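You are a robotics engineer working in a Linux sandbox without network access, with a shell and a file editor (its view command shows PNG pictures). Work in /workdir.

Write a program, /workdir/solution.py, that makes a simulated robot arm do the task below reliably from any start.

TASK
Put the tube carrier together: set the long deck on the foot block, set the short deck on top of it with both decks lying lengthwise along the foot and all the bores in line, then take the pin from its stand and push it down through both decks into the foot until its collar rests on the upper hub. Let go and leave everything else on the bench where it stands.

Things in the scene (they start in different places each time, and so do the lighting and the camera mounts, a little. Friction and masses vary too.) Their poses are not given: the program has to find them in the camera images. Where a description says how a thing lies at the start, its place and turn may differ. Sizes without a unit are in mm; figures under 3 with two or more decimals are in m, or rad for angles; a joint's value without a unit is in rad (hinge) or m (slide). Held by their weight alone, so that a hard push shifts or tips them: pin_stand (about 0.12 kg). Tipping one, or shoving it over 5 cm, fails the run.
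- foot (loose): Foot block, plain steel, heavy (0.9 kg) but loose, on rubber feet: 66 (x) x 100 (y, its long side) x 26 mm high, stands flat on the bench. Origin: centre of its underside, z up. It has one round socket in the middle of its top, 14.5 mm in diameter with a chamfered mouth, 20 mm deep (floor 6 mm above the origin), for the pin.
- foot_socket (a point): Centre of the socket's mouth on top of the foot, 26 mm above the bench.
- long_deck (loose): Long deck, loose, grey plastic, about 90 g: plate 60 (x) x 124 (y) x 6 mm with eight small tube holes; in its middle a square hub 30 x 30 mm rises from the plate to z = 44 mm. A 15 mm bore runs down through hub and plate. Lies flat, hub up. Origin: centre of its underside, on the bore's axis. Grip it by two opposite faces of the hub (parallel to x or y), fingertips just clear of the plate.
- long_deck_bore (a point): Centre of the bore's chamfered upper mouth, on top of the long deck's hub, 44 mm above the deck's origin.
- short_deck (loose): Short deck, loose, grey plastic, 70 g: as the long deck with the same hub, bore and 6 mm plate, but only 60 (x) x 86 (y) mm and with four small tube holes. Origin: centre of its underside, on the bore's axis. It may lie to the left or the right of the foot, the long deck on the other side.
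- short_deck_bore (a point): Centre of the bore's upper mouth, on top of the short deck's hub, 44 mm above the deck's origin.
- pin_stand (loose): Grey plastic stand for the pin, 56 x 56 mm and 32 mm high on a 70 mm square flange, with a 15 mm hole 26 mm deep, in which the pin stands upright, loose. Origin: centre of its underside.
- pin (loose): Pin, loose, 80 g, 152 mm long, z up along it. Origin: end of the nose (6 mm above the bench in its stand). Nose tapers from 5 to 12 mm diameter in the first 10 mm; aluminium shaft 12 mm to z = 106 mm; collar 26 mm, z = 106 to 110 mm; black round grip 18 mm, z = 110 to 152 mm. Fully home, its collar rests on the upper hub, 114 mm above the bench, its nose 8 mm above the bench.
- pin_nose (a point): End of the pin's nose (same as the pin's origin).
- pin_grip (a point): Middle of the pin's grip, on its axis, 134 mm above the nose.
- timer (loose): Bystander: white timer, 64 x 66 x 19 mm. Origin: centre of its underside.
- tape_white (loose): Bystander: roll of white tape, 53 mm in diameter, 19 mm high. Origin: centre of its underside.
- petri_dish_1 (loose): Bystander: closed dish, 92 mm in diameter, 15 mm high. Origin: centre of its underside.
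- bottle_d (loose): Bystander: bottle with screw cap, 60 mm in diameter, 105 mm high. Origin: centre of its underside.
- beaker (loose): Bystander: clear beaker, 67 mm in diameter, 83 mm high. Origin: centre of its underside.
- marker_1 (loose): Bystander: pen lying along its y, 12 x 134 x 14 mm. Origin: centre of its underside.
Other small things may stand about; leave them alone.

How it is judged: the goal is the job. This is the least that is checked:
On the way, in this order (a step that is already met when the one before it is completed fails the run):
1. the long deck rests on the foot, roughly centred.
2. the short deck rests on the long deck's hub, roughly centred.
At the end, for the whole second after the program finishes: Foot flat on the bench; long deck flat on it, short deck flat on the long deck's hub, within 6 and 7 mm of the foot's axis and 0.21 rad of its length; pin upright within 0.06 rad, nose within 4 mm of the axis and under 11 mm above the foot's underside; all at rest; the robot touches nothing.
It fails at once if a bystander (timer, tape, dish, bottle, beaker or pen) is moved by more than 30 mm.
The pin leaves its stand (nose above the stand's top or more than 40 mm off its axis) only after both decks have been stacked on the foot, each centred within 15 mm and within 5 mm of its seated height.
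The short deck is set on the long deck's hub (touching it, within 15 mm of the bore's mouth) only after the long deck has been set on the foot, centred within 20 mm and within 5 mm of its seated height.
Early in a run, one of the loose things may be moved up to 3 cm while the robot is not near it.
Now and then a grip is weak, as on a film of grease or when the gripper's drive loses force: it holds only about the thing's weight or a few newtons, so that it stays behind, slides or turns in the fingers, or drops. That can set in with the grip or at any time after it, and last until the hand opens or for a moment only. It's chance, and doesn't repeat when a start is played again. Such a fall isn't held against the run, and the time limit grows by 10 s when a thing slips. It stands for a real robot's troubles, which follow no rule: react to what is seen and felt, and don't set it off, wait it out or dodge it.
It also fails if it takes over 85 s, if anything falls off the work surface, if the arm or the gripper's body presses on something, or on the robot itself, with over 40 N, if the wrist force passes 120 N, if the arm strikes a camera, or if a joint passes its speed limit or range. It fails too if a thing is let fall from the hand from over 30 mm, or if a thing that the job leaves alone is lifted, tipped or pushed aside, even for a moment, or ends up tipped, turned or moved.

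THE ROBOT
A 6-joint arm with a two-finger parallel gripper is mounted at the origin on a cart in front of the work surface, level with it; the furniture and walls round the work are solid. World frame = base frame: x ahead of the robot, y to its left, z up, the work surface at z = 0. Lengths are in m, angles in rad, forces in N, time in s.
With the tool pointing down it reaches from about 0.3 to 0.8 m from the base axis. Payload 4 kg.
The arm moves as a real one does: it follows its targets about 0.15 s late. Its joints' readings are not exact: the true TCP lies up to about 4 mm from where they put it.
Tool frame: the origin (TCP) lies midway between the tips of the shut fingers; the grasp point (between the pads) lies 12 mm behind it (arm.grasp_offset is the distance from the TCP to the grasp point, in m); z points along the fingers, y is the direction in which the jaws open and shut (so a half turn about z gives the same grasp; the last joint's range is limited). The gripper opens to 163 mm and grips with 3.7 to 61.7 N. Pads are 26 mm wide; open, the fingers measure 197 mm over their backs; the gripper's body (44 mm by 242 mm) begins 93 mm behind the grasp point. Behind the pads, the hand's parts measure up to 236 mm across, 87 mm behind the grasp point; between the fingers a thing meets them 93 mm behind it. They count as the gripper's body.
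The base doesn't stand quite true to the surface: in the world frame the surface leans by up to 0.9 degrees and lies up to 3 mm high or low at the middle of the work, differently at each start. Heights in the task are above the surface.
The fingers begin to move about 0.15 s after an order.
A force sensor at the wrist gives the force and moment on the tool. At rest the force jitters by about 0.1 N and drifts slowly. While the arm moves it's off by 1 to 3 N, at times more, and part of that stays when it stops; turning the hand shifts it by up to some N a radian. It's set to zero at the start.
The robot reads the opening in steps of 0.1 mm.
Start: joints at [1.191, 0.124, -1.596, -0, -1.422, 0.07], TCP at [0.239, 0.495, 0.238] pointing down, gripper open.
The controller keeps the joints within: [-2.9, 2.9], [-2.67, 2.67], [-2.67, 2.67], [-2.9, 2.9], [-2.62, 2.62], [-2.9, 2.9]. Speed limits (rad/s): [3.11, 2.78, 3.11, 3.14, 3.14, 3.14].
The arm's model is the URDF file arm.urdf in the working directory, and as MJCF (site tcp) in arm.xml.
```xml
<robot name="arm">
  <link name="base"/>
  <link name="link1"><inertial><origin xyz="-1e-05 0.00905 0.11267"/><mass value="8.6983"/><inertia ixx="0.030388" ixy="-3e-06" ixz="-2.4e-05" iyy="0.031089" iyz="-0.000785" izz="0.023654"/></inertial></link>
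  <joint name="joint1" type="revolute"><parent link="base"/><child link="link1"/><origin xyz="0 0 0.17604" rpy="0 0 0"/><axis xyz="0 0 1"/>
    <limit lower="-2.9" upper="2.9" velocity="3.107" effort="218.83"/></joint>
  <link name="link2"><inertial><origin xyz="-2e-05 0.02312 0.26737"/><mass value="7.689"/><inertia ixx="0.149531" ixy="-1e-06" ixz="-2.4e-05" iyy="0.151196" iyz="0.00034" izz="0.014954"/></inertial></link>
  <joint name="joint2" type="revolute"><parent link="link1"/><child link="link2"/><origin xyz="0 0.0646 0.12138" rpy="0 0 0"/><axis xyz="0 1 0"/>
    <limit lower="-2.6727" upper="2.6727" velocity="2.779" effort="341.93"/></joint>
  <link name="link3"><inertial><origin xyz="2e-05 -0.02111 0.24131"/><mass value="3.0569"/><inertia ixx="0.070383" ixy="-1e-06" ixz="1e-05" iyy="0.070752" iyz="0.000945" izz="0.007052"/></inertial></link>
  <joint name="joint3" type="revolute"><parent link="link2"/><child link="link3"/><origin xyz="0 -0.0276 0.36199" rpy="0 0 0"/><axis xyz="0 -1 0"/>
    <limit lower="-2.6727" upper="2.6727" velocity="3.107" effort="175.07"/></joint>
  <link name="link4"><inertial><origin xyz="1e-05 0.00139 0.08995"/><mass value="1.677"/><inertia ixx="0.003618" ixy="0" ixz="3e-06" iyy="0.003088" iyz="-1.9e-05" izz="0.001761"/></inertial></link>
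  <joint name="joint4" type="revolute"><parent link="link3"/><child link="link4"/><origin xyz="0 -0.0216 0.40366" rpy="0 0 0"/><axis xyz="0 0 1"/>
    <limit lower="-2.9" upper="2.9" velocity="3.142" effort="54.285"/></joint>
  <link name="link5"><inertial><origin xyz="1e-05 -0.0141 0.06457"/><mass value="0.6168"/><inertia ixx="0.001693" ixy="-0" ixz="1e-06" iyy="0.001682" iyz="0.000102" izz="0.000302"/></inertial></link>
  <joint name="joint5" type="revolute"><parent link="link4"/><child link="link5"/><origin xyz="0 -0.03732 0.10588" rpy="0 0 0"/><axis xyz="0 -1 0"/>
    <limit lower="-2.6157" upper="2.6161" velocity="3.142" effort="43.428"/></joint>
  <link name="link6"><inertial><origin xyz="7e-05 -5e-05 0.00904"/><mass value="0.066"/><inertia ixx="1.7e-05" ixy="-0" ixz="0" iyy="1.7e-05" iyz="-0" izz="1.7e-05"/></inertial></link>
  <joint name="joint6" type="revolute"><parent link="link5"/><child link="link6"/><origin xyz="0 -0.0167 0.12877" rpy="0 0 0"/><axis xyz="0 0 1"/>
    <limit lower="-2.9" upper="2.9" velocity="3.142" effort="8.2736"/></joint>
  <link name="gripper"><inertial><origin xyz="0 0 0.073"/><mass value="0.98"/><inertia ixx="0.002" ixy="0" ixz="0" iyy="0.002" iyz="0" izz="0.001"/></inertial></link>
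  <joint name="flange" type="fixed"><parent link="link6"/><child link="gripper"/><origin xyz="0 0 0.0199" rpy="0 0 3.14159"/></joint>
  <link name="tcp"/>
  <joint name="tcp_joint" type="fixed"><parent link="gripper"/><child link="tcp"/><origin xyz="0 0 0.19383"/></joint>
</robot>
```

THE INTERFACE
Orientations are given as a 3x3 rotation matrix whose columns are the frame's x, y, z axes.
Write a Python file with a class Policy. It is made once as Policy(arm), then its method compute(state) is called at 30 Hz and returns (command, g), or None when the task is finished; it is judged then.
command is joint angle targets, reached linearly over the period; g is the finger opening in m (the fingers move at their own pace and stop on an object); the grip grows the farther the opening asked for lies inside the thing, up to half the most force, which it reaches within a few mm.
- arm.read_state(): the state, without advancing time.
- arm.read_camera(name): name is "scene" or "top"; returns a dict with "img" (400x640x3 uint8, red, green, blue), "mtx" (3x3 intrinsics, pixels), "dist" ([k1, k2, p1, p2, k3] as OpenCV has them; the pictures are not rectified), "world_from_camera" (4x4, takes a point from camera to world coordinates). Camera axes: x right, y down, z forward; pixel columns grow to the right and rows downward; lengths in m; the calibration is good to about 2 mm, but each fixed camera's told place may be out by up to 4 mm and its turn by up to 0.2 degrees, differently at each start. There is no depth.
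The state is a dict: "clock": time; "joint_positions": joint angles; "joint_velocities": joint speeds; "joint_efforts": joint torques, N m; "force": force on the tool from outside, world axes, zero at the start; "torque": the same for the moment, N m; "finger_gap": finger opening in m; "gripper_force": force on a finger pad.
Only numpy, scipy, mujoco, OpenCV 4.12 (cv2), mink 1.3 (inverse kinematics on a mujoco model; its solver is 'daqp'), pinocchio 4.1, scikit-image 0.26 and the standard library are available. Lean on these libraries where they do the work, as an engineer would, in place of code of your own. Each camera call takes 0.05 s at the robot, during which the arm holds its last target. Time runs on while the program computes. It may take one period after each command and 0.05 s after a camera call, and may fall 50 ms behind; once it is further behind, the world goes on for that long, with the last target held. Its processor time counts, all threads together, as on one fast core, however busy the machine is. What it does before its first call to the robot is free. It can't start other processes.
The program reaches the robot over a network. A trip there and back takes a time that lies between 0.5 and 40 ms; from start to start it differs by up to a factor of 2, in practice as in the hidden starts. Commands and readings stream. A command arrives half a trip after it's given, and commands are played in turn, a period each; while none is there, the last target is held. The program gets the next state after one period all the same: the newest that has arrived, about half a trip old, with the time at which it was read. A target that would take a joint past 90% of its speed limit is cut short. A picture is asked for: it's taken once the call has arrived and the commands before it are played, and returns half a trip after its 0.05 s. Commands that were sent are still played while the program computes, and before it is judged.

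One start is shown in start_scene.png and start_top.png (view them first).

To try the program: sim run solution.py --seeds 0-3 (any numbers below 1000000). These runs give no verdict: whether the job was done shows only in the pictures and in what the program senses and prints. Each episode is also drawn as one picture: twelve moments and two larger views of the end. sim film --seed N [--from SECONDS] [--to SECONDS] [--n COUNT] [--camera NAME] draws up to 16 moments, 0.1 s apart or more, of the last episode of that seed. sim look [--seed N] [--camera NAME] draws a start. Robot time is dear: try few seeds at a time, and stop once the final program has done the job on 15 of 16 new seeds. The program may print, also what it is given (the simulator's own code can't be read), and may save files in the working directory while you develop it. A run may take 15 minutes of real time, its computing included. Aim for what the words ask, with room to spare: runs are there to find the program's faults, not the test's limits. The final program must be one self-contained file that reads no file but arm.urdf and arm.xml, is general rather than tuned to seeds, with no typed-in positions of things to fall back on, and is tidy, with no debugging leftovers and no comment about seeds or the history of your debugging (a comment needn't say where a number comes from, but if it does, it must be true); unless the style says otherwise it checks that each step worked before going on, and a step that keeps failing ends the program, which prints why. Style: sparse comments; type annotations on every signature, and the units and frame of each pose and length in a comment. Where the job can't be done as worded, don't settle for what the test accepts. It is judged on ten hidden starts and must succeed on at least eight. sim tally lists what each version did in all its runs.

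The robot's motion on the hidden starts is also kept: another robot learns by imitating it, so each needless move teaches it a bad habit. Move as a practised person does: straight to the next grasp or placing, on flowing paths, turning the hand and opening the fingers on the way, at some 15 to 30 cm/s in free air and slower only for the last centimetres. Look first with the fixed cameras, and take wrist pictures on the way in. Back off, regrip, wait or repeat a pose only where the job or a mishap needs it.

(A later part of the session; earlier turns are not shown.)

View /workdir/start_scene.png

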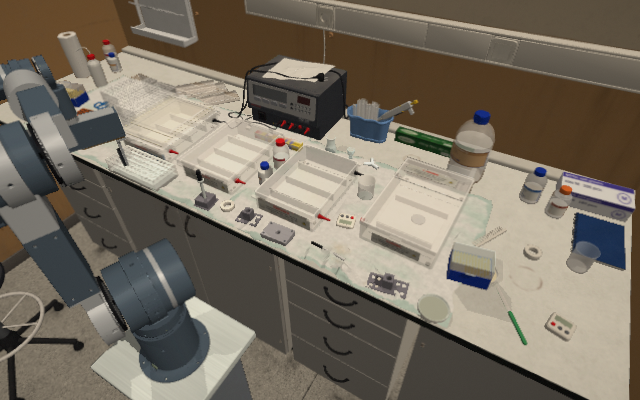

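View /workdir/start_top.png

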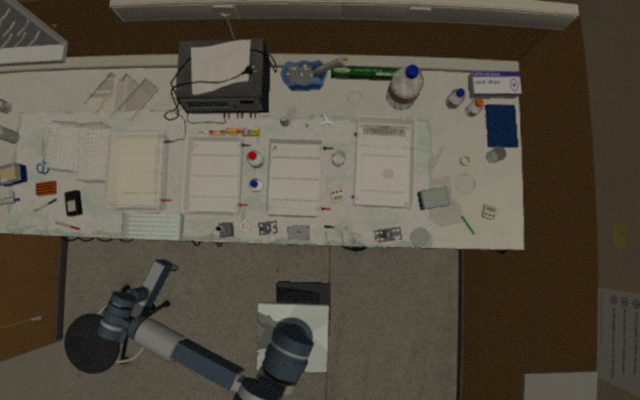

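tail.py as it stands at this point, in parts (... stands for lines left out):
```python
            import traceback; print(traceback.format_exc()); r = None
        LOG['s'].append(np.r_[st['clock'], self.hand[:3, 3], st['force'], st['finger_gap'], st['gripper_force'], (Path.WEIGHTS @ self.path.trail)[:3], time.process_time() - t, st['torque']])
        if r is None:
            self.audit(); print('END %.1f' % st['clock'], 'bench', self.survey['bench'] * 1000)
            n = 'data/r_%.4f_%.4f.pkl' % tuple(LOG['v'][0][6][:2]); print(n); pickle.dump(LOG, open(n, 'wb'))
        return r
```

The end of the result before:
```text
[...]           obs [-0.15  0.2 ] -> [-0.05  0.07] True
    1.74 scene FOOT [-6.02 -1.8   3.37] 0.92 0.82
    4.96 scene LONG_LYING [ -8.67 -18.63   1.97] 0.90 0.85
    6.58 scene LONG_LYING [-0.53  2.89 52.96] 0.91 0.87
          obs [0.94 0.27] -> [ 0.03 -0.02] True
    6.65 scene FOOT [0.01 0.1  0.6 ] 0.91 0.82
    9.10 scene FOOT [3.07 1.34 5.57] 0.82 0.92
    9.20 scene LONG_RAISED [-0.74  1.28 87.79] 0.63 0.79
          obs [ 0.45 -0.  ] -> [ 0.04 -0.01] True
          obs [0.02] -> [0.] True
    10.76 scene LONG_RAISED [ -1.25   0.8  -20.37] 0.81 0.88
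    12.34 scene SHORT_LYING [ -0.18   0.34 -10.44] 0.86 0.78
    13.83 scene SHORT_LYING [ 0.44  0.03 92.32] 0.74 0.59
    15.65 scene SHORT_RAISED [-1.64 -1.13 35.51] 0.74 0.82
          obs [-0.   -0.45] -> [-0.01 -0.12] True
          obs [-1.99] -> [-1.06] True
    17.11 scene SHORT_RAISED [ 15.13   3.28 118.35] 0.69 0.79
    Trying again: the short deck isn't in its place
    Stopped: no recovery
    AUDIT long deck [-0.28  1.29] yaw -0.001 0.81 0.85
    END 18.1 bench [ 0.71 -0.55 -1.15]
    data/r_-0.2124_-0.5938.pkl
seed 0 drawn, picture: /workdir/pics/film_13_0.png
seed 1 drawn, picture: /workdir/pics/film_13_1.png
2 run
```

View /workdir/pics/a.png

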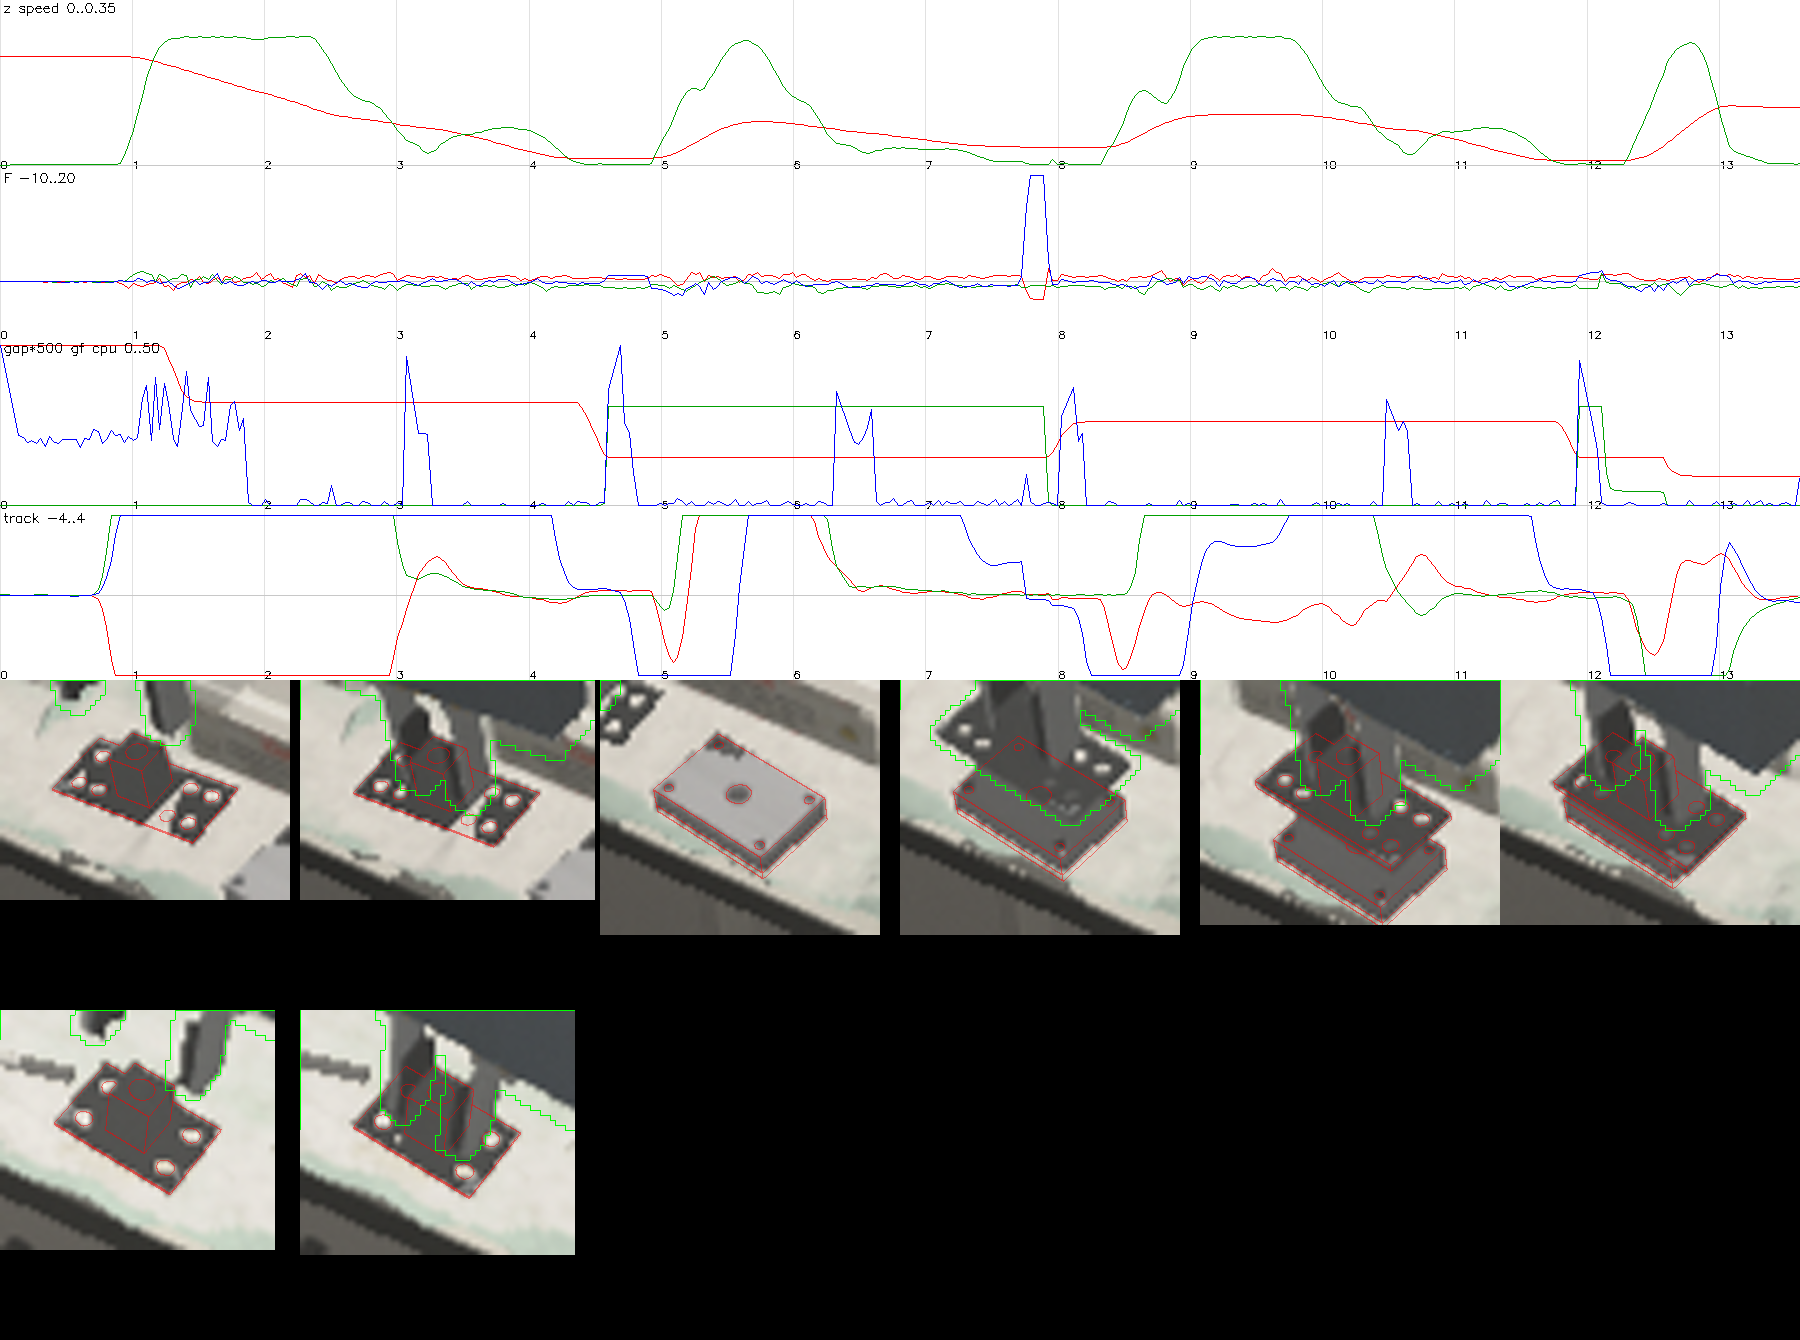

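```bash
cd /workdir; python pl.py data/r_-0.2124_-0.5938.pkl
```

View /workdir/pics/a.png

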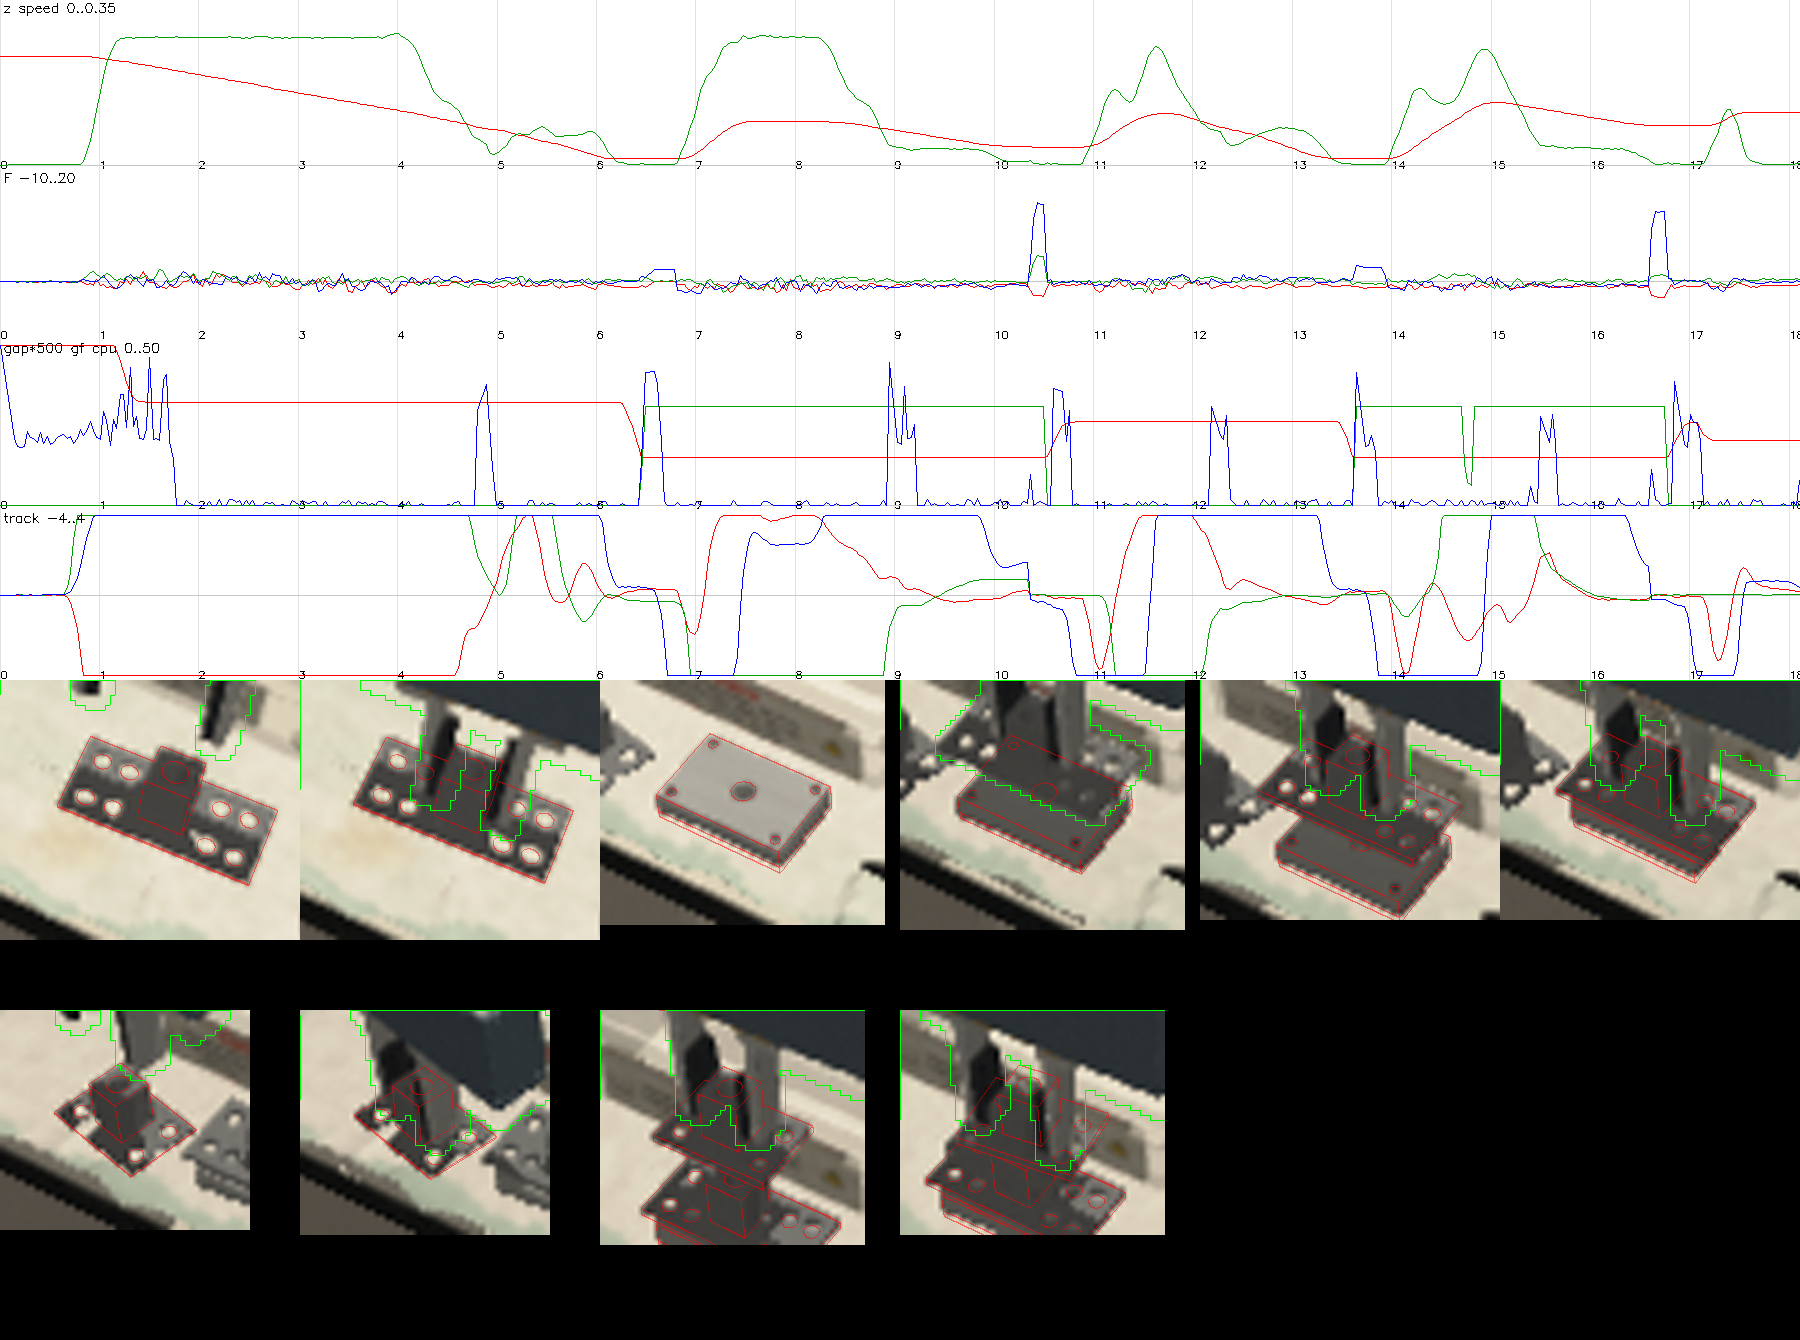

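```bash
cd /workdir; python - <<'E'
s=open('solution.py').read()
def rep(a,b):
    global s
    assert s.count(a)>=1,a
    s=s.replace(a,b)
def between(a,b,new):
    global s
    i=s.index(a);j=s.index(b,i) if b else len(s)
    s=s[:i]+new+s[j:]
between('    likeness, values = max(found','\n\ndef search','''    start = max(found, key=lambda item: item[0])[1]
    values, explained = yield from refine([(view, build, behind)], start, np.r_[0.001, 0.001, angle_steps])
    scene = build(values)
    return Sighting(values, view.project(centre_of(scene)), view.match(scene[-1:], 0, behind + scene[:-1])[0], explained)
''')
rep('TRIES = 4','''FIRM = 15.0  # N on a pad, below which a grip counts as weak
LYING_LEAN = 1.5  # of a fallen pin, which rests on its collar and the end of its shaft
TRIES = 5''')
rep('''    @property
    def shape(''','''    @property
    def fallen(self) -> bool:
        return np.linalg.norm(self.lean) > 1

    @property
    def shape(''')
rep('''        self.path: Path | None = None
''','''        self.lifted_from: Array | None = None  # hand pose of the grasp, while the part can still be put back
        self.path: Path | None = None
''')
rep('''            if self.held and state["finger_gap"] < self.held.width - 0.004:
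                part, self.held = self.held, None
                self.script.throw(Mishap(f"the {part.name} slipped out of the hand"))
''','''            if mishap := self.watch_grip():
                self.script.throw(mishap)
''')
rep('''    # Waiting
''','''    def watch_grip(self) -> Mishap | None:
        part, grasp = self.held, self.lifted_from
        if not part:
            return None
        if self.state["finger_gap"] < part.width - 0.004:
            self.held = None
            return Mishap(f"the {part.name} slipped out of the hand")
        if grasp is not None and self.distance(grasp) > 0.02:
            self.lifted_from = None
        elif grasp is not None and self.state["gripper_force"] < FIRM:
            self.lifted_from = None
            return WeakGrip(f"the grip on the {part.name} is weak", grasp)
        return None

    # Waiting
''')
rep('''class Failure(''','''class WeakGrip(Mishap):
    """The grip gave way while the part was still over the place where it was taken."""

    def __init__(self, reason: str, grasp: Array) -> None:
        super().__init__(reason)
        self.grasp = grasp


class Failure(''')
rep('''    def resting(self''','''    def distance(self, goal: Array) -> float:
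        return float(np.linalg.norm((self.hand - goal)[:3, 3]))

    def resting(self''')
rep('''        return shifted(self.resting(self.foot), z=part.seat) @ np.linalg.inv(self.in_hand())
''','''        turn = -np.sign(self.tilt) * np.pi / 2 if part.fallen else 0.0  # a hand on its side comes from the left
        return self.resting(self.foot) @ pose((0, 0, part.seat), turn) @ np.linalg.inv(self.in_hand())
''')
between('    def grasp_pose','    def suppose','''    def grasp_pose(self, part: Part) -> Array:
        """Jaws along a deck's length; on the standing pin they close the same way as they did at the stack."""
        at = self.resting(part)
        if part.fallen:
            across = pose((at @ (0, 0, 0.133, 1))[:3], part.yaw, (0, 0.3 * np.sign(part.lean[1])))
            return across @ pose((0, 0, -0.006))
        return at @ pose((0, 0, part.grip), half_turn(self.foot.yaw - part.yaw) if part is self.pin else 0)

    def in_place(self, deck: Part, tolerance: float = 0.004) -> bool:
        return (np.linalg.norm(self.survey[deck.name] - self.survey[self.foot.name]) < tolerance
                and abs(half_turn(deck.yaw - self.foot.yaw)) < 0.12 and deck.height == deck.seat and not any(deck.lean))

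''')
rep('''        (scene, _), (top, _) = self.picture(), self.picture("top")
''','''        (scene, _), (top, _) = self.picture(), self.picture("top")
        self.first_view = scene
''')
between('    def check_deck_grip','    def pin_in_stack','''    def check_deck_grip(self, view: View, hand: Array, raised: bool) -> Steps[bool]:
        """Measure how the deck lies in the hand; once raised, it may have slid down the fingers."""
        shape, at = self.held.shapes[raised], self.survey.as_seen(view, hand @ self.in_hand())
        behind = self.drawn(view, self.stack) if raised else []
        slide = max(np.arange(0, 0.03, 0.005) if raised else [0.0],
                    key=lambda drop: view.match([(shape, shifted(at, z=-drop))], 0, behind)[0] - 2 * drop)
        sighting = yield from self.think(sight(view, lambda values: [(shape, shifted(at, *values[:2], -slide))],
                                               [()], [], 0 if raised else 3, behind))
        if not sighting.sure():
            return False
        if self.measure(view, sighting.pixel, shape, lambda: hand @ self.in_hand(), 3.5):
            return True
        if not slide:
            return False
        print(f"The {self.held.name} has slid down in the hand")
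        self.survey.loosen("grip", (0.001, 0, 0.02))
        return self.measure(view, sighting.pixel, shape, lambda: hand @ self.in_hand(), 4)

    def check_pin_grip(self, view: View, hand: Array) -> Steps[bool]:
        """Measure the line of the pin's shaft; how far along it the pin hangs hardly shows."""
        at, grip = self.survey.as_seen(view, hand @ self.in_hand()), self.pin.grip

        def build(values: Array) -> Scene:
            return [(PIN, at @ pose((values[0], 0, grip), lean=(0, values[2])) @ pose((0, 0, -grip)))]

        starts = [(tilt,) for tilt in np.linspace(-0.24, 0.24, 13)]
        sighting = yield from self.think(sight(view, build, starts, [0.012], 0, self.drawn(view, self.stack)))
        if not sighting.sure():
            return False
        tilt = sighting.values[2]
        self.survey["grip"][:] = (self.in_hand() @ pose((0, 0, grip), lean=(0, tilt)) @ pose((0, 0, -grip)))[:3, 3]
        self.tilt += tilt
        self.survey.loosen("grip", (0.002, 0, 0))
        nose, end = view.project(np.array([at[:3, 3], at[:3, 3] + PIN_LENGTH * at[:3, 2]]))
        across = (end - nose)[::-1] * (1, -1) / np.linalg.norm(end - nose)
        return self.measure(view, sighting.pixel, PIN, lambda: hand @ self.in_hand(), axes=across[None])

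''')
between('def tipped(','def half_turn','')
rep('''    def observe(self''','''    def loosen(self, name: str, spread: Sequence[float]) -> None:
        """Allow for this quantity's having changed."""
        self.covariance[self.slots[name], self.slots[name]] += np.diag(np.square(spread))

    def observe(self''')
rep('''    # Moving
''','''    def guesses(self, views: Sequence[View], shape: Shape, pixel: Array, turned: Array,
                heights: Array) -> Steps[tuple[float, Array]]:
        """Likeness and pose of the shape, so turned, at the height on the first view's ray that suits all views."""
        found = []
        for height in heights:
            centre = (turned @ shape.centre)[:3]
            at = shifted(turned, *(views[0].lift(pixel, self.survey["bench"][0] + height + centre[2]) - centre))
            at = 2 * at - self.survey.as_seen(views[0], at)
            found.append((np.mean([view.match([(shape, self.survey.as_seen(view, at))], 1,
                                              self.drawn(view, self.stack))[0] for view in views]), at))
            yield
        return max(found, key=lambda item: item[0])

    def fit_loose(self, views: Sequence[View], shape: Shape, at: Array) -> Steps[tuple[Array, float]]:
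        """The full pose of a dropped part, from all views together, and the share explained."""
        pivot, start = pose(shape.centre[:3]), coordinates(at)

        def moved(values: Array) -> Array:
            centre = (at @ shape.centre)[:3] + values[:3]
            return pose(centre, start[3] + values[3], start[4:] + values[4:]) @ np.linalg.inv(pivot)

        looks = [(view, lambda values, view=view: [(shape, self.survey.as_seen(view, moved(values)))],
                  self.drawn(view, self.stack)) for view in views]
        values, explained = yield from refine(looks, np.zeros(6), np.array([0.001] * 3 + [0.03] * 3), 16)
        return moved(values), explained

    def find_deck(self, views: Sequence[View], deck: Part) -> Steps[bool]:
        """Search for a dropped deck, which may lie on the stack or lean on something."""
        scene, shape = views[0], deck.shapes[1]
        other = scene.project(centre_of(self.drawn(scene, [self.short if deck is self.long else self.long])))
        starts = [(scene.project(np.r_[place[:2], shape.centre[2]]), place[2])
                  for _, place in (yield from self.candidates(scene, deck))]
        self.suppose(deck, self.survey[self.foot.name], deck.seat, self.foot.yaw)
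        on_stack = yield from self.spot(scene, deck, 9, (0, -0.3, 0.3))
        found = []
        for pixel, yaw in starts + [(on_stack.pixel, deck.yaw + on_stack.values[2])]:
            if np.linalg.norm(pixel - other) > 4:
                heights = np.linspace(0, deck.seat, 8)
                found.append((yield from self.guesses(views, shape, pixel, pose(yaw=yaw), heights)))
        at, explained = yield from self.fit_loose(views, shape, max(found, key=lambda item: item[0])[1])
        x, y, z, yaw, *lean = coordinates(at)
        height = z - self.survey.bench((x, y))
        if np.linalg.norm(lean) < 0.12:
            level = min((0.0, deck.seat), key=lambda level: abs(level - height))
            if abs(level - height) < 0.005:
                self.suppose(deck, (x, y), level, yaw)
                return (yield from self.locate(scene, deck, 2))
        self.suppose(deck, (x, y), height, yaw, lean)
        pixel = scene.project(centre_of([(shape, self.survey.as_seen(scene, at))]))
        self.measure(scene, pixel, shape, lambda: self.resting(deck))
        return explained > 0.6 and np.linalg.norm(lean) < 0.6

    def find_fallen_pin(self, views: Sequence[View]) -> Steps[bool]:
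        """Search for the pin lying on the bench, passing over look-alikes that were there from the start."""
        scene, found = views[0], []

        def build(values: Array) -> Scene:
            return [(PIN, pose((*values[:2], 0.01), values[2], (0, LYING_LEAN)) @ pose((0, 0, -PIN_LENGTH / 2)))]

        for _, place in (yield from search(scene, build, np.arange(36) * np.pi / 18)):
            if self.first_view.match(build(place), 1, [])[0] < 0.5:
                pixel, turned = scene.project(centre_of(build(place))), pose(yaw=place[2], lean=(0, LYING_LEAN))
                found.append((yield from self.guesses(views, PIN, pixel, turned, np.array([0.005]))))
        if not found:
            return False
        likeness, at = max(found, key=lambda item: item[0])
        at, explained = yield from self.fit_loose(views, PIN, at)
        axis = at[:3, 2]
        self.suppose(self.pin, at[:2, 3], 0.005, np.arctan2(axis[1], axis[0]), (0, LYING_LEAN))
        pixel = scene.project(centre_of([(PIN, self.survey.as_seen(scene, at))]))
        self.measure(scene, pixel, PIN, lambda: self.resting(self.pin))
        print("fallen", likeness, explained, coordinates(at), axis)
        return likeness > 0.5 and explained > 0.5 and abs(axis[2] - np.cos(LYING_LEAN)) < 0.15

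    # Moving
''')
rep('''        brink = self.grasp_pose(part) @ pose((0, 0, part.top - part.grip + 0.006))''','''        brink = self.grasp_pose(part) @ pose((0, 0, 0.025 if part.fallen else part.top - part.grip + 0.006))''')
rep('''        rise = 0.06 if part is self.pin and part.shape is STANDING_PIN else 0.035
        if span < 0.2:''','''        rise = 0.06 if part is self.pin else 0.035
        if span < 0.2 or part.fallen:''')
rep("if part is self.short and part.height < FOOT_HEIGHT and span < 0.12:","if part is self.short and not part.raised and span < 0.115:")
between('    # The steps of the job','    def last_look','''    # The steps of the job

    def reach(self, part: Part) -> Steps[Array]:
        """Bring the fingers round the part that the hand is heading for; gives the hand's pose there."""
        yield from self.on_last_leg()
        view, _ = self.picture()
        if not part.raised and not part.fallen and (part is self.pin or not any(part.lean)):
            if not (yield from self.locate(view, part)):
                raise Mishap(f"the {part.name} isn't where it was")
        grasp, brink = self.grasp_pose(part), self.approach(part)[1][0]
        self.path.follow((brink, 0.08), (grasp @ pose((0, 0, 0.008)), 0.08), (grasp, 0.05))
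        below = self.stack[-1]
        if below is not self.foot and not part.raised:
            if not ((yield from self.locate(view, below, 4)) and self.in_place(below)):
                self.stack.pop()
                raise Mishap(f"the {below.name} isn't in its place")
        if (yield from self.feel(6, lambda: self.distance(grasp) < 0.003)) is not None:
            raise Mishap(f"the fingers met something on the way to the {part.name}")
        return grasp

    def take(self, part: Part, grasp: Array) -> Steps[None]:
        """Close on the part and start carrying it."""
        self.opening = part.width - 0.012
        yield from self.until(lambda: self.state["gripper_force"] > FIRM, 0.8)
        if abs(self.state["finger_gap"] - part.width) > 0.003:
            raise Mishap(f"the fingers missed the {part.name}")
        flat = part is not self.pin and not part.height
        view, hand = self.picture() if flat else (None, self.hand)

        # Closing centres the part between the jaws and leaves its other two coordinates as they were.
        inverse = np.linalg.inv(hand)
        x, _, z = (inverse @ self.resting(part))[:3, 2]
        self.held, self.lifted_from, self.tilt = part, grasp, np.arctan2(x, z) if part.fallen else 0.0
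        self.survey.assume("grip", (inverse @ self.resting(part))[:3, 3] * (1, 0, 1), (0.02, 0.0003, 0.02))
        self.survey.observe(lambda: ((inverse @ self.resting(part))[:3, 3] - self.survey["grip"])[::2],
                            0.0006 if flat else 0.0015)
        self.carry(part)
        if flat:
            yield from self.check_deck_grip(view, hand, False)
            if part is self.long:
                yield from self.locate(view, self.foot)
            self.steer(self.descent(part))

''')
between('    def set_down',None,'''    def set_down(self, deck: Part) -> Steps[None]:
        """Set the deck on the stack and leave for the next part, from where the deck is in clear view."""
        yield from self.last_look(deck)
        seat = self.seated(deck)
        self.path.follow((shifted(seat, z=0.003), AIM), (shifted(seat, z=-0.004), TOUCH), (shifted(seat, z=-0.025), 2 * TOUCH))
        if (yield from self.feel(2.5)) is None:
            raise Mishap(f"the {deck.name} met nothing to rest on")
        hand = self.hand
        self.survey.observe(lambda: self.seated(deck)[2, 3] - hand[2, 3], 0.0007, 2.5)
        self.suppose(deck, (hand @ self.in_hand())[:2, 3], deck.seat, self.foot.yaw)
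        yield from self.release(deck)
        self.stack.append(deck)
        self.set_off(self.order[len(self.stack)], deck.top - deck.grip + 0.03)

    def push_home(self) -> Steps[None]:
        """Push the pin down until its collar lands, feeling for the next hole wherever its nose is stopped."""
        home, offset = self.seated(self.pin), np.zeros(2)
        first = (shifted(self.entry(self.pin), z=0.004), AIM)
        for attempt in range(8):
            goal = shifted(home, *offset)
            self.path.follow(first, (shifted(goal, z=0.004), AIM), (shifted(goal, z=-0.014), TOUCH))
            push = yield from self.feel(4)
            left = self.hand[2, 3] - home[2, 3]
            print("left", left, push)
            if push is None or left < 0.004:
                return
            guided = np.linalg.norm(push[:2]) > 0.5 * push[2]  # the taper or a chamfer shows the way
            at_socket = abs(left - (FOOT_HEIGHT - PIN_HOME)) < 0.004
            if left < 0.035 and not guided and not (at_socket and attempt < 4):
                return  # it may have slid down the fingers and be home already
            print(f"The pin is stopped {left * 1000:.0f} mm short")
            if guided:
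                offset = offset + 0.0015 * push[:2] / np.linalg.norm(push[:2])
            else:
                offset = 0.0045 * np.array([np.cos(2.4 * attempt), np.sin(2.4 * attempt)])
            yield from self.move((shifted(self.hand, z=0.005), AIM), (shifted(home, *offset, left + 0.005), AIM))
            first = (shifted(home, *offset, left - 0.003), 2 * TOUCH)
        raise Mishap("the pin doesn't go in")

    def insert(self) -> Steps[None]:
        yield from self.last_look(self.pin)
        yield from self.push_home()
        yield from self.release(self.pin)
        yield from self.move((shifted(self.hand, z=self.pin.top - self.pin.grip + 0.035), NEAR))
        if not ((yield from self.think(self.pin_in_stack(self.picture()[0]))) and self.pin_is_home()):
            raise Mishap("the pin isn't home")
        self.stack.append(self.pin)

    def pin_is_home(self) -> bool:
        return self.pin.raised and self.pin.height < PIN_HOME + 0.005

    # After a mishap

    def regrip(self, part: Part, grasp: Array) -> Steps[None]:
        self.path.halt(self.hand)
        self.path.follow((grasp, AIM))
        yield from self.feel(6, lambda: self.distance(grasp) < 0.001)
        yield from self.release(part)
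        self.path.follow((grasp, AIM))
        yield from self.feel(6, lambda: self.distance(grasp) < 0.003)
        yield from self.take(part, grasp)

    def find_again(self, part: Part) -> Steps[bool]:
        """Look where the part was, and failing that step aside and search with both cameras."""
        view, _ = self.picture()
        if part is self.pin and (yield from self.think(self.pin_in_stack(view))):
            return True
        if not part.raised and not part.fallen:
            sighting = yield from self.spot(view, part, 6, (0, -0.25, 0.25))
            if sighting.sure() and sighting.likeness > 0.7:
                self.place(view, part, sighting)
                return True
        x, y, z = self.hand[:3, 3]
        height = max(z, 0.22)
        yield from self.move((shifted(self.path.head(), z=height - z), TRAVEL), (pose((0.34, min(y + 0.15, 0.55), height)), TRAVEL))
        views = self.picture()[0], self.picture("top")[0]
        if part is self.pin:
            return (yield from self.think(self.find_fallen_pin(views)))
        return (yield from self.think(self.find_deck(views, part)))

    def recover(self, mishap: Mishap) -> Steps[None]:
        """Get back to carrying the part that is next, or to heading for it."""
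        part = self.order[len(self.stack)]
        if isinstance(mishap, WeakGrip):
            yield from self.regrip(part, mishap.grasp)
        elif self.held:
            self.path.follow((shifted(self.hand, z=0.01), AIM), *self.descent(part))
        else:
            self.path.halt(self.hand)
            self.opening = self.spread(part)
            clear = max(0.02, self.approach(part)[0][0][2, 3] - self.hand[2, 3])
            yield from self.move((shifted(self.hand, z=clear), NEAR))
            if not (yield from self.find_again(part)):
                raise Failure(f"{mishap}, and the {part.name} can't be found lying so that it can be gripped")
            if self.pin_is_home() if part is self.pin else self.in_place(part):
                self.stack.append(part)
            if len(self.stack) < len(self.order):
                self.set_off(self.order[len(self.stack)])

    def assemble(self) -> Steps[None]:
        yield from self.look_round()
        counts, pending = Counter[Part](), None
        while len(self.stack) < len(self.order):
            part = self.order[len(self.stack)]
            try:
                if pending:
                    mishap, pending = pending, None
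                    yield from self.recover(mishap)
                elif not self.held:
                    yield from self.take(part, (yield from self.reach(part)))
                elif part is self.pin:
                    yield from self.insert()
                else:
                    yield from self.set_down(part)
            except Mishap as caught:
                counts[part] += 1
                if counts[part] == TRIES:
                    raise Failure(f"{caught}, at the last of {TRIES} tries") from None
                print(f"Trying again: {caught}")
                pending = caught
        print("The carrier is assembled")
''')
open('solution.py','w').write(s)
s=open('tail.py').read()
between('    def audit','    def compute','''    def in_place(self, d, *a):
        print('   PLACE', d.name, (self.survey[d.name] - self.survey['foot']) * 1000, '%.3f' % (d.yaw - self.foot.yaw)); return super().in_place(d, *a)
''')
rep('self.audit(); ','')
rep("            print('END","            w = np.array(LOG['s']); k = (w[:, 8] < 15) & (w[:, 8] > .5) & (np.abs(np.gradient(w[:, 7])) < 1e-4) & (np.roll(w[:, 8], -1) > .5); print('weak at', w[k, 0][[0, -1]] if k.any() else None); print('END")
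open('tail.py','w').write(s)
E
sh go.sh 0-2 | grep -v 'top \|^    1\.'; python pl.py data/r_-0.2406_-0.6212.pkl
```

View /workdir/pics/a.png

```text
seed 0: ran (30.87 s)
  peaks (forces smoothed over 0.04 s; joint_speed as a share of its limit): {'wrist_N': 20.99, 'joint_speed': 0.18}
  printed:
          obs [-0.87  0.22] -> [-0.04  0.02] True
          obs [0.82 0.87] -> [0.13 0.05] True
          obs [-0.53 -0.15] -> [-0.1   0.01] True
    3.17 scene LONG_LYING [-0.09  0.15 -0.71] 0.88 0.84
    4.66 scene LONG_LYING [-0.37  3.07] 0.88 0.82
          obs [0.74 0.22] -> [ 0.03 -0.  ] True
    4.72 scene FOOT [-0.05 -0.04 -1.86] 0.88 0.81
    6.46 scene FOOT [-1.6  -1.02  1.66] 0.59 0.89
    6.49 scene LONG_RAISED [0.85 0.79] 0.81 0.84
          obs [0.06 0.25] -> [0.01 0.09] True
          obs [-0.28] -> [-0.11] True
    10.48 scene SHORT_LYING [-0.03  0.11  3.26] 0.93 0.94
    10.62 scene LONG_RAISED [ -0.09  -0.51 -11.17] 0.93 0.92
       PLACE long deck [ 0.2 -0.4] -0.011
    11.91 scene SHORT_LYING [-1.15 -3.23] 0.94 0.91
          obs [-0.81 -0.67] -> [-0.06 -0.09] True
    14.34 scene SHORT_RAISED [2.3  0.73] 0.74 0.91
          obs [-0.21  0.52] -> [-0.04  0.12] True
          obs [0.16] -> [0.07] True
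    19.27 scene STANDING_PIN [  0.27   0.17  17.82  80.26 -45.48] 0.83 0.78
    19.41 scene SHORT_RAISED [ -0.28   0.2  -17.81] 0.64 0.81
       PLACE short deck [-0.19  0.21] -0.018
    23.90 scene PIN [ 2.89  0.   15.65] 0.52 0.77
    The pin can't be made out in the hand; going by feel
    left -0.00019486260088405483 [-1.48  1.11  7.51]
    29.56 scene PIN_HEAD [ 1.57 -0.71] 0.70 0.84
    The carrier is assembled
    weak at None
    END 29.6 bench [2.46 0.27 7.72]
    data/r_-0.2406_-0.6212.pkl
seed 1: ran (32.13 s, 0.05 s of it while the program computed)
  peaks (forces smoothed over 0.04 s; joint_speed as a share of its limit): {'wrist_N': 20.01, 'joint_speed': 0.3}
  printed:
          obs [ 1.15 -1.12] -> [ 0.06 -0.05] True
          obs [-0.31 -0.28] -> [-0.04 -0.02] True
          obs [-0.15  0.2 ] -> [-0.05  0.07] True
    5.03 scene LONG_LYING [ -8.67 -18.63   1.89] 0.92 0.85
    6.65 scene LONG_LYING [-0.09  2.89] 0.93 0.86
          obs [0.89 0.38] -> [0.02 0.01] True
    Trying again: the grip on the long deck is weak
    7.40 scene LONG_LYING [-0.07  0.22] 0.93 0.87
          obs [0.07 0.01] -> [0.03 0.  ] True
    7.55 scene FOOT [0.01 0.09 0.58] 0.92 0.82
    9.94 scene FOOT [3.44 1.6  6.08] 0.82 0.92
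    10.01 scene LONG_RAISED [-0.45  1.91] 0.66 0.78
          obs [0.55 0.13] -> [0.05 0.  ] True
          obs [-0.46] -> [-0.1] True
    13.09 scene SHORT_LYING [ -0.22   0.23 -10.78] 0.86 0.79
    13.19 scene LONG_RAISED [-0.68 -0.02 -4.15] 0.82 0.85
       PLACE long deck [-0.25  0.8 ] -0.004
    14.52 scene SHORT_LYING [ 1.1  -0.74] 0.70 0.59
    16.33 scene SHORT_RAISED [0.08 0.15] 0.74 0.83
          obs [0.02 0.03] -> [0.01 0.01] True
          obs [0.13] -> [0.08] True
    21.12 scene STANDING_PIN [  0.23   0.15 -16.14 -58.7   12.37] 0.79 0.81
    21.29 scene SHORT_RAISED [ 0.05 -0.31  9.  ] 0.59 0.81
       PLACE short deck [ 0.23 -0.32] 0.009
    25.68 scene PIN [2.4 0.  0.2] 0.86 0.80
    left 0.004752062658166828 [-0.4   0.39 12.08]
    30.83 scene PIN_HEAD [-1.53 -2.14] 0.83 0.80
    The carrier is assembled
    weak at [ 6.75 23.79]
    END 30.8 bench [ 1.27 -0.64 -0.01]
    data/r_-0.2124_-0.5938.pkl
seed 2: ran (74.27 s)
  peaks (forces smoothed over 0.04 s; joint_speed as a share of its limit): {'wrist_N': 29.95, 'joint_speed': 0.24}
  printed:
          obs [-0.3   1.97] -> [-0.03  0.08] True
          obs [-0.67 -0.62] -> [-0.08 -0.05] True
          obs [-0.91 -0.43] -> [-0.17 -0.03] True
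    4.74 scene LONG_LYING [ 0.73 -0.44  3.03] 0.87 0.77
    6.23 scene LONG_LYING [1.62 3.8 ] 0.84 0.69
          obs [0.84 0.84] -> [-0.    0.06] True
    6.37 scene FOOT [ 9.62 27.47  6.46] 0.91 0.85
    8.43 scene FOOT [  6.07   1.05 -14.67] 0.70 0.87
    8.53 scene LONG_RAISED [-2.05  1.38] 0.60 0.70
          obs [ 0.69 -0.23] -> [ 0.12 -0.07] True
          obs [-0.23] -> [-0.07] True
    11.89 scene SHORT_LYING [ 0.69  0.05 15.68] 0.86 0.80
    11.96 scene LONG_RAISED [-0.05  0.72 -9.29] 0.80 0.92
       PLACE long deck [0.44 0.77] -0.009
    13.32 scene SHORT_LYING [0.25 0.94] 0.79 0.68
          obs [0.16 0.14] -> [0.04 0.03] True
    15.34 scene SHORT_RAISED [0.24 2.19] 0.60 0.76
          obs [0.51 0.28] -> [0.25 0.14] True
          obs [-0.4] -> [-0.23] True
    20.10 scene STANDING_PIN [  0.85   1.07   8.32  11.96 -92.74] 0.80 0.82
    20.23 scene SHORT_RAISED [-1.21 -1.11 -4.72] 0.57 0.74
       PLACE short deck [-0.92 -1.06] -0.005
    24.52 scene PIN [0.21 0.   6.34] 0.88 0.80
    left 0.01827155495460603 [-0.55  0.51 16.47]
    The pin is stopped 18 mm short
    left 0.01849336491510148 [-0.4   0.   13.22]
    The pin is stopped 18 mm short
    left 0.018351494777987254 [-0.39 -0.66  7.55]
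    The pin is stopped 18 mm short
    left 0.01840033962832649 [-0.94 -0.79 11.68]
    The pin is stopped 18 mm short
    left 0.01830799999235283 [ 0.1   0.31 22.77]
    35.78 scene PIN_HEAD [2.2  1.66] 0.83 0.76
    Trying again: the pin isn't home
    36.71 scene PIN_HEAD [2.15 1.71] 0.84 0.77
    40.40 scene PIN [ 1.33 -0.    0.12] 0.84 0.74
    left 0.015218403279849663 [-0.41  0.72 25.53]
    The pin is stopped 15 mm short
    left 0.015434872463351457 [-0.51  0.01 12.45]
    The pin is stopped 15 mm short
    left 0.015293251948830106 [-0.12 -0.7  10.64]
    The pin is stopped 15 mm short
    left 0.015318791390653175 [-0.48 -0.62 11.82]
    The pin is stopped 15 mm short
    left 0.0152605442860696 [-0.25  0.41 21.6 ]
    51.76 scene PIN_HEAD [2.39 1.44] 0.81 0.77
    Trying again: the pin isn't home
    52.69 scene PIN_HEAD [2.   1.21] 0.82 0.78
    Trying again: the grip on the pin is weak
    58.58 scene PIN [-0.24  0.   -8.58] 0.85 0.76
    left 0.014810727153537429 [-0.45 -0.23 11.9 ]
    The pin is stopped 15 mm short
    left 0.015437240228835997 [-0.61 -0.    5.78]
    The pin is stopped 15 mm short
    left 0.014639532285897733 [-0.64 -0.33  9.17]
    The pin is stopped 15 mm short
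    left 0.015340525501961771 [-0.76 -0.3   4.07]
    The pin is stopped 15 mm short
    left 0.01512995081778487 [ 0.18  0.69 17.53]
    69.84 scene PIN_HEAD [1.23 2.19] 0.77 0.74
    Trying again: the pin isn't home
    70.73 scene PIN_HEAD [1.34 2.3 ] 0.79 0.74
    Stopped: the grip on the pin is weak, at the last of 5 tries
    weak at [55.18 55.18]
    END 73.0 bench [ 1.98 -0.32 12.02]
    data/r_-0.2476_-0.6253.pkl
seed 0 drawn, picture: /workdir/pics/film_16_0.png
seed 1 drawn, picture: /workdir/pics/film_16_1.png
seed 2 drawn, picture: /workdir/pics/film_16_2.png
3 run
```

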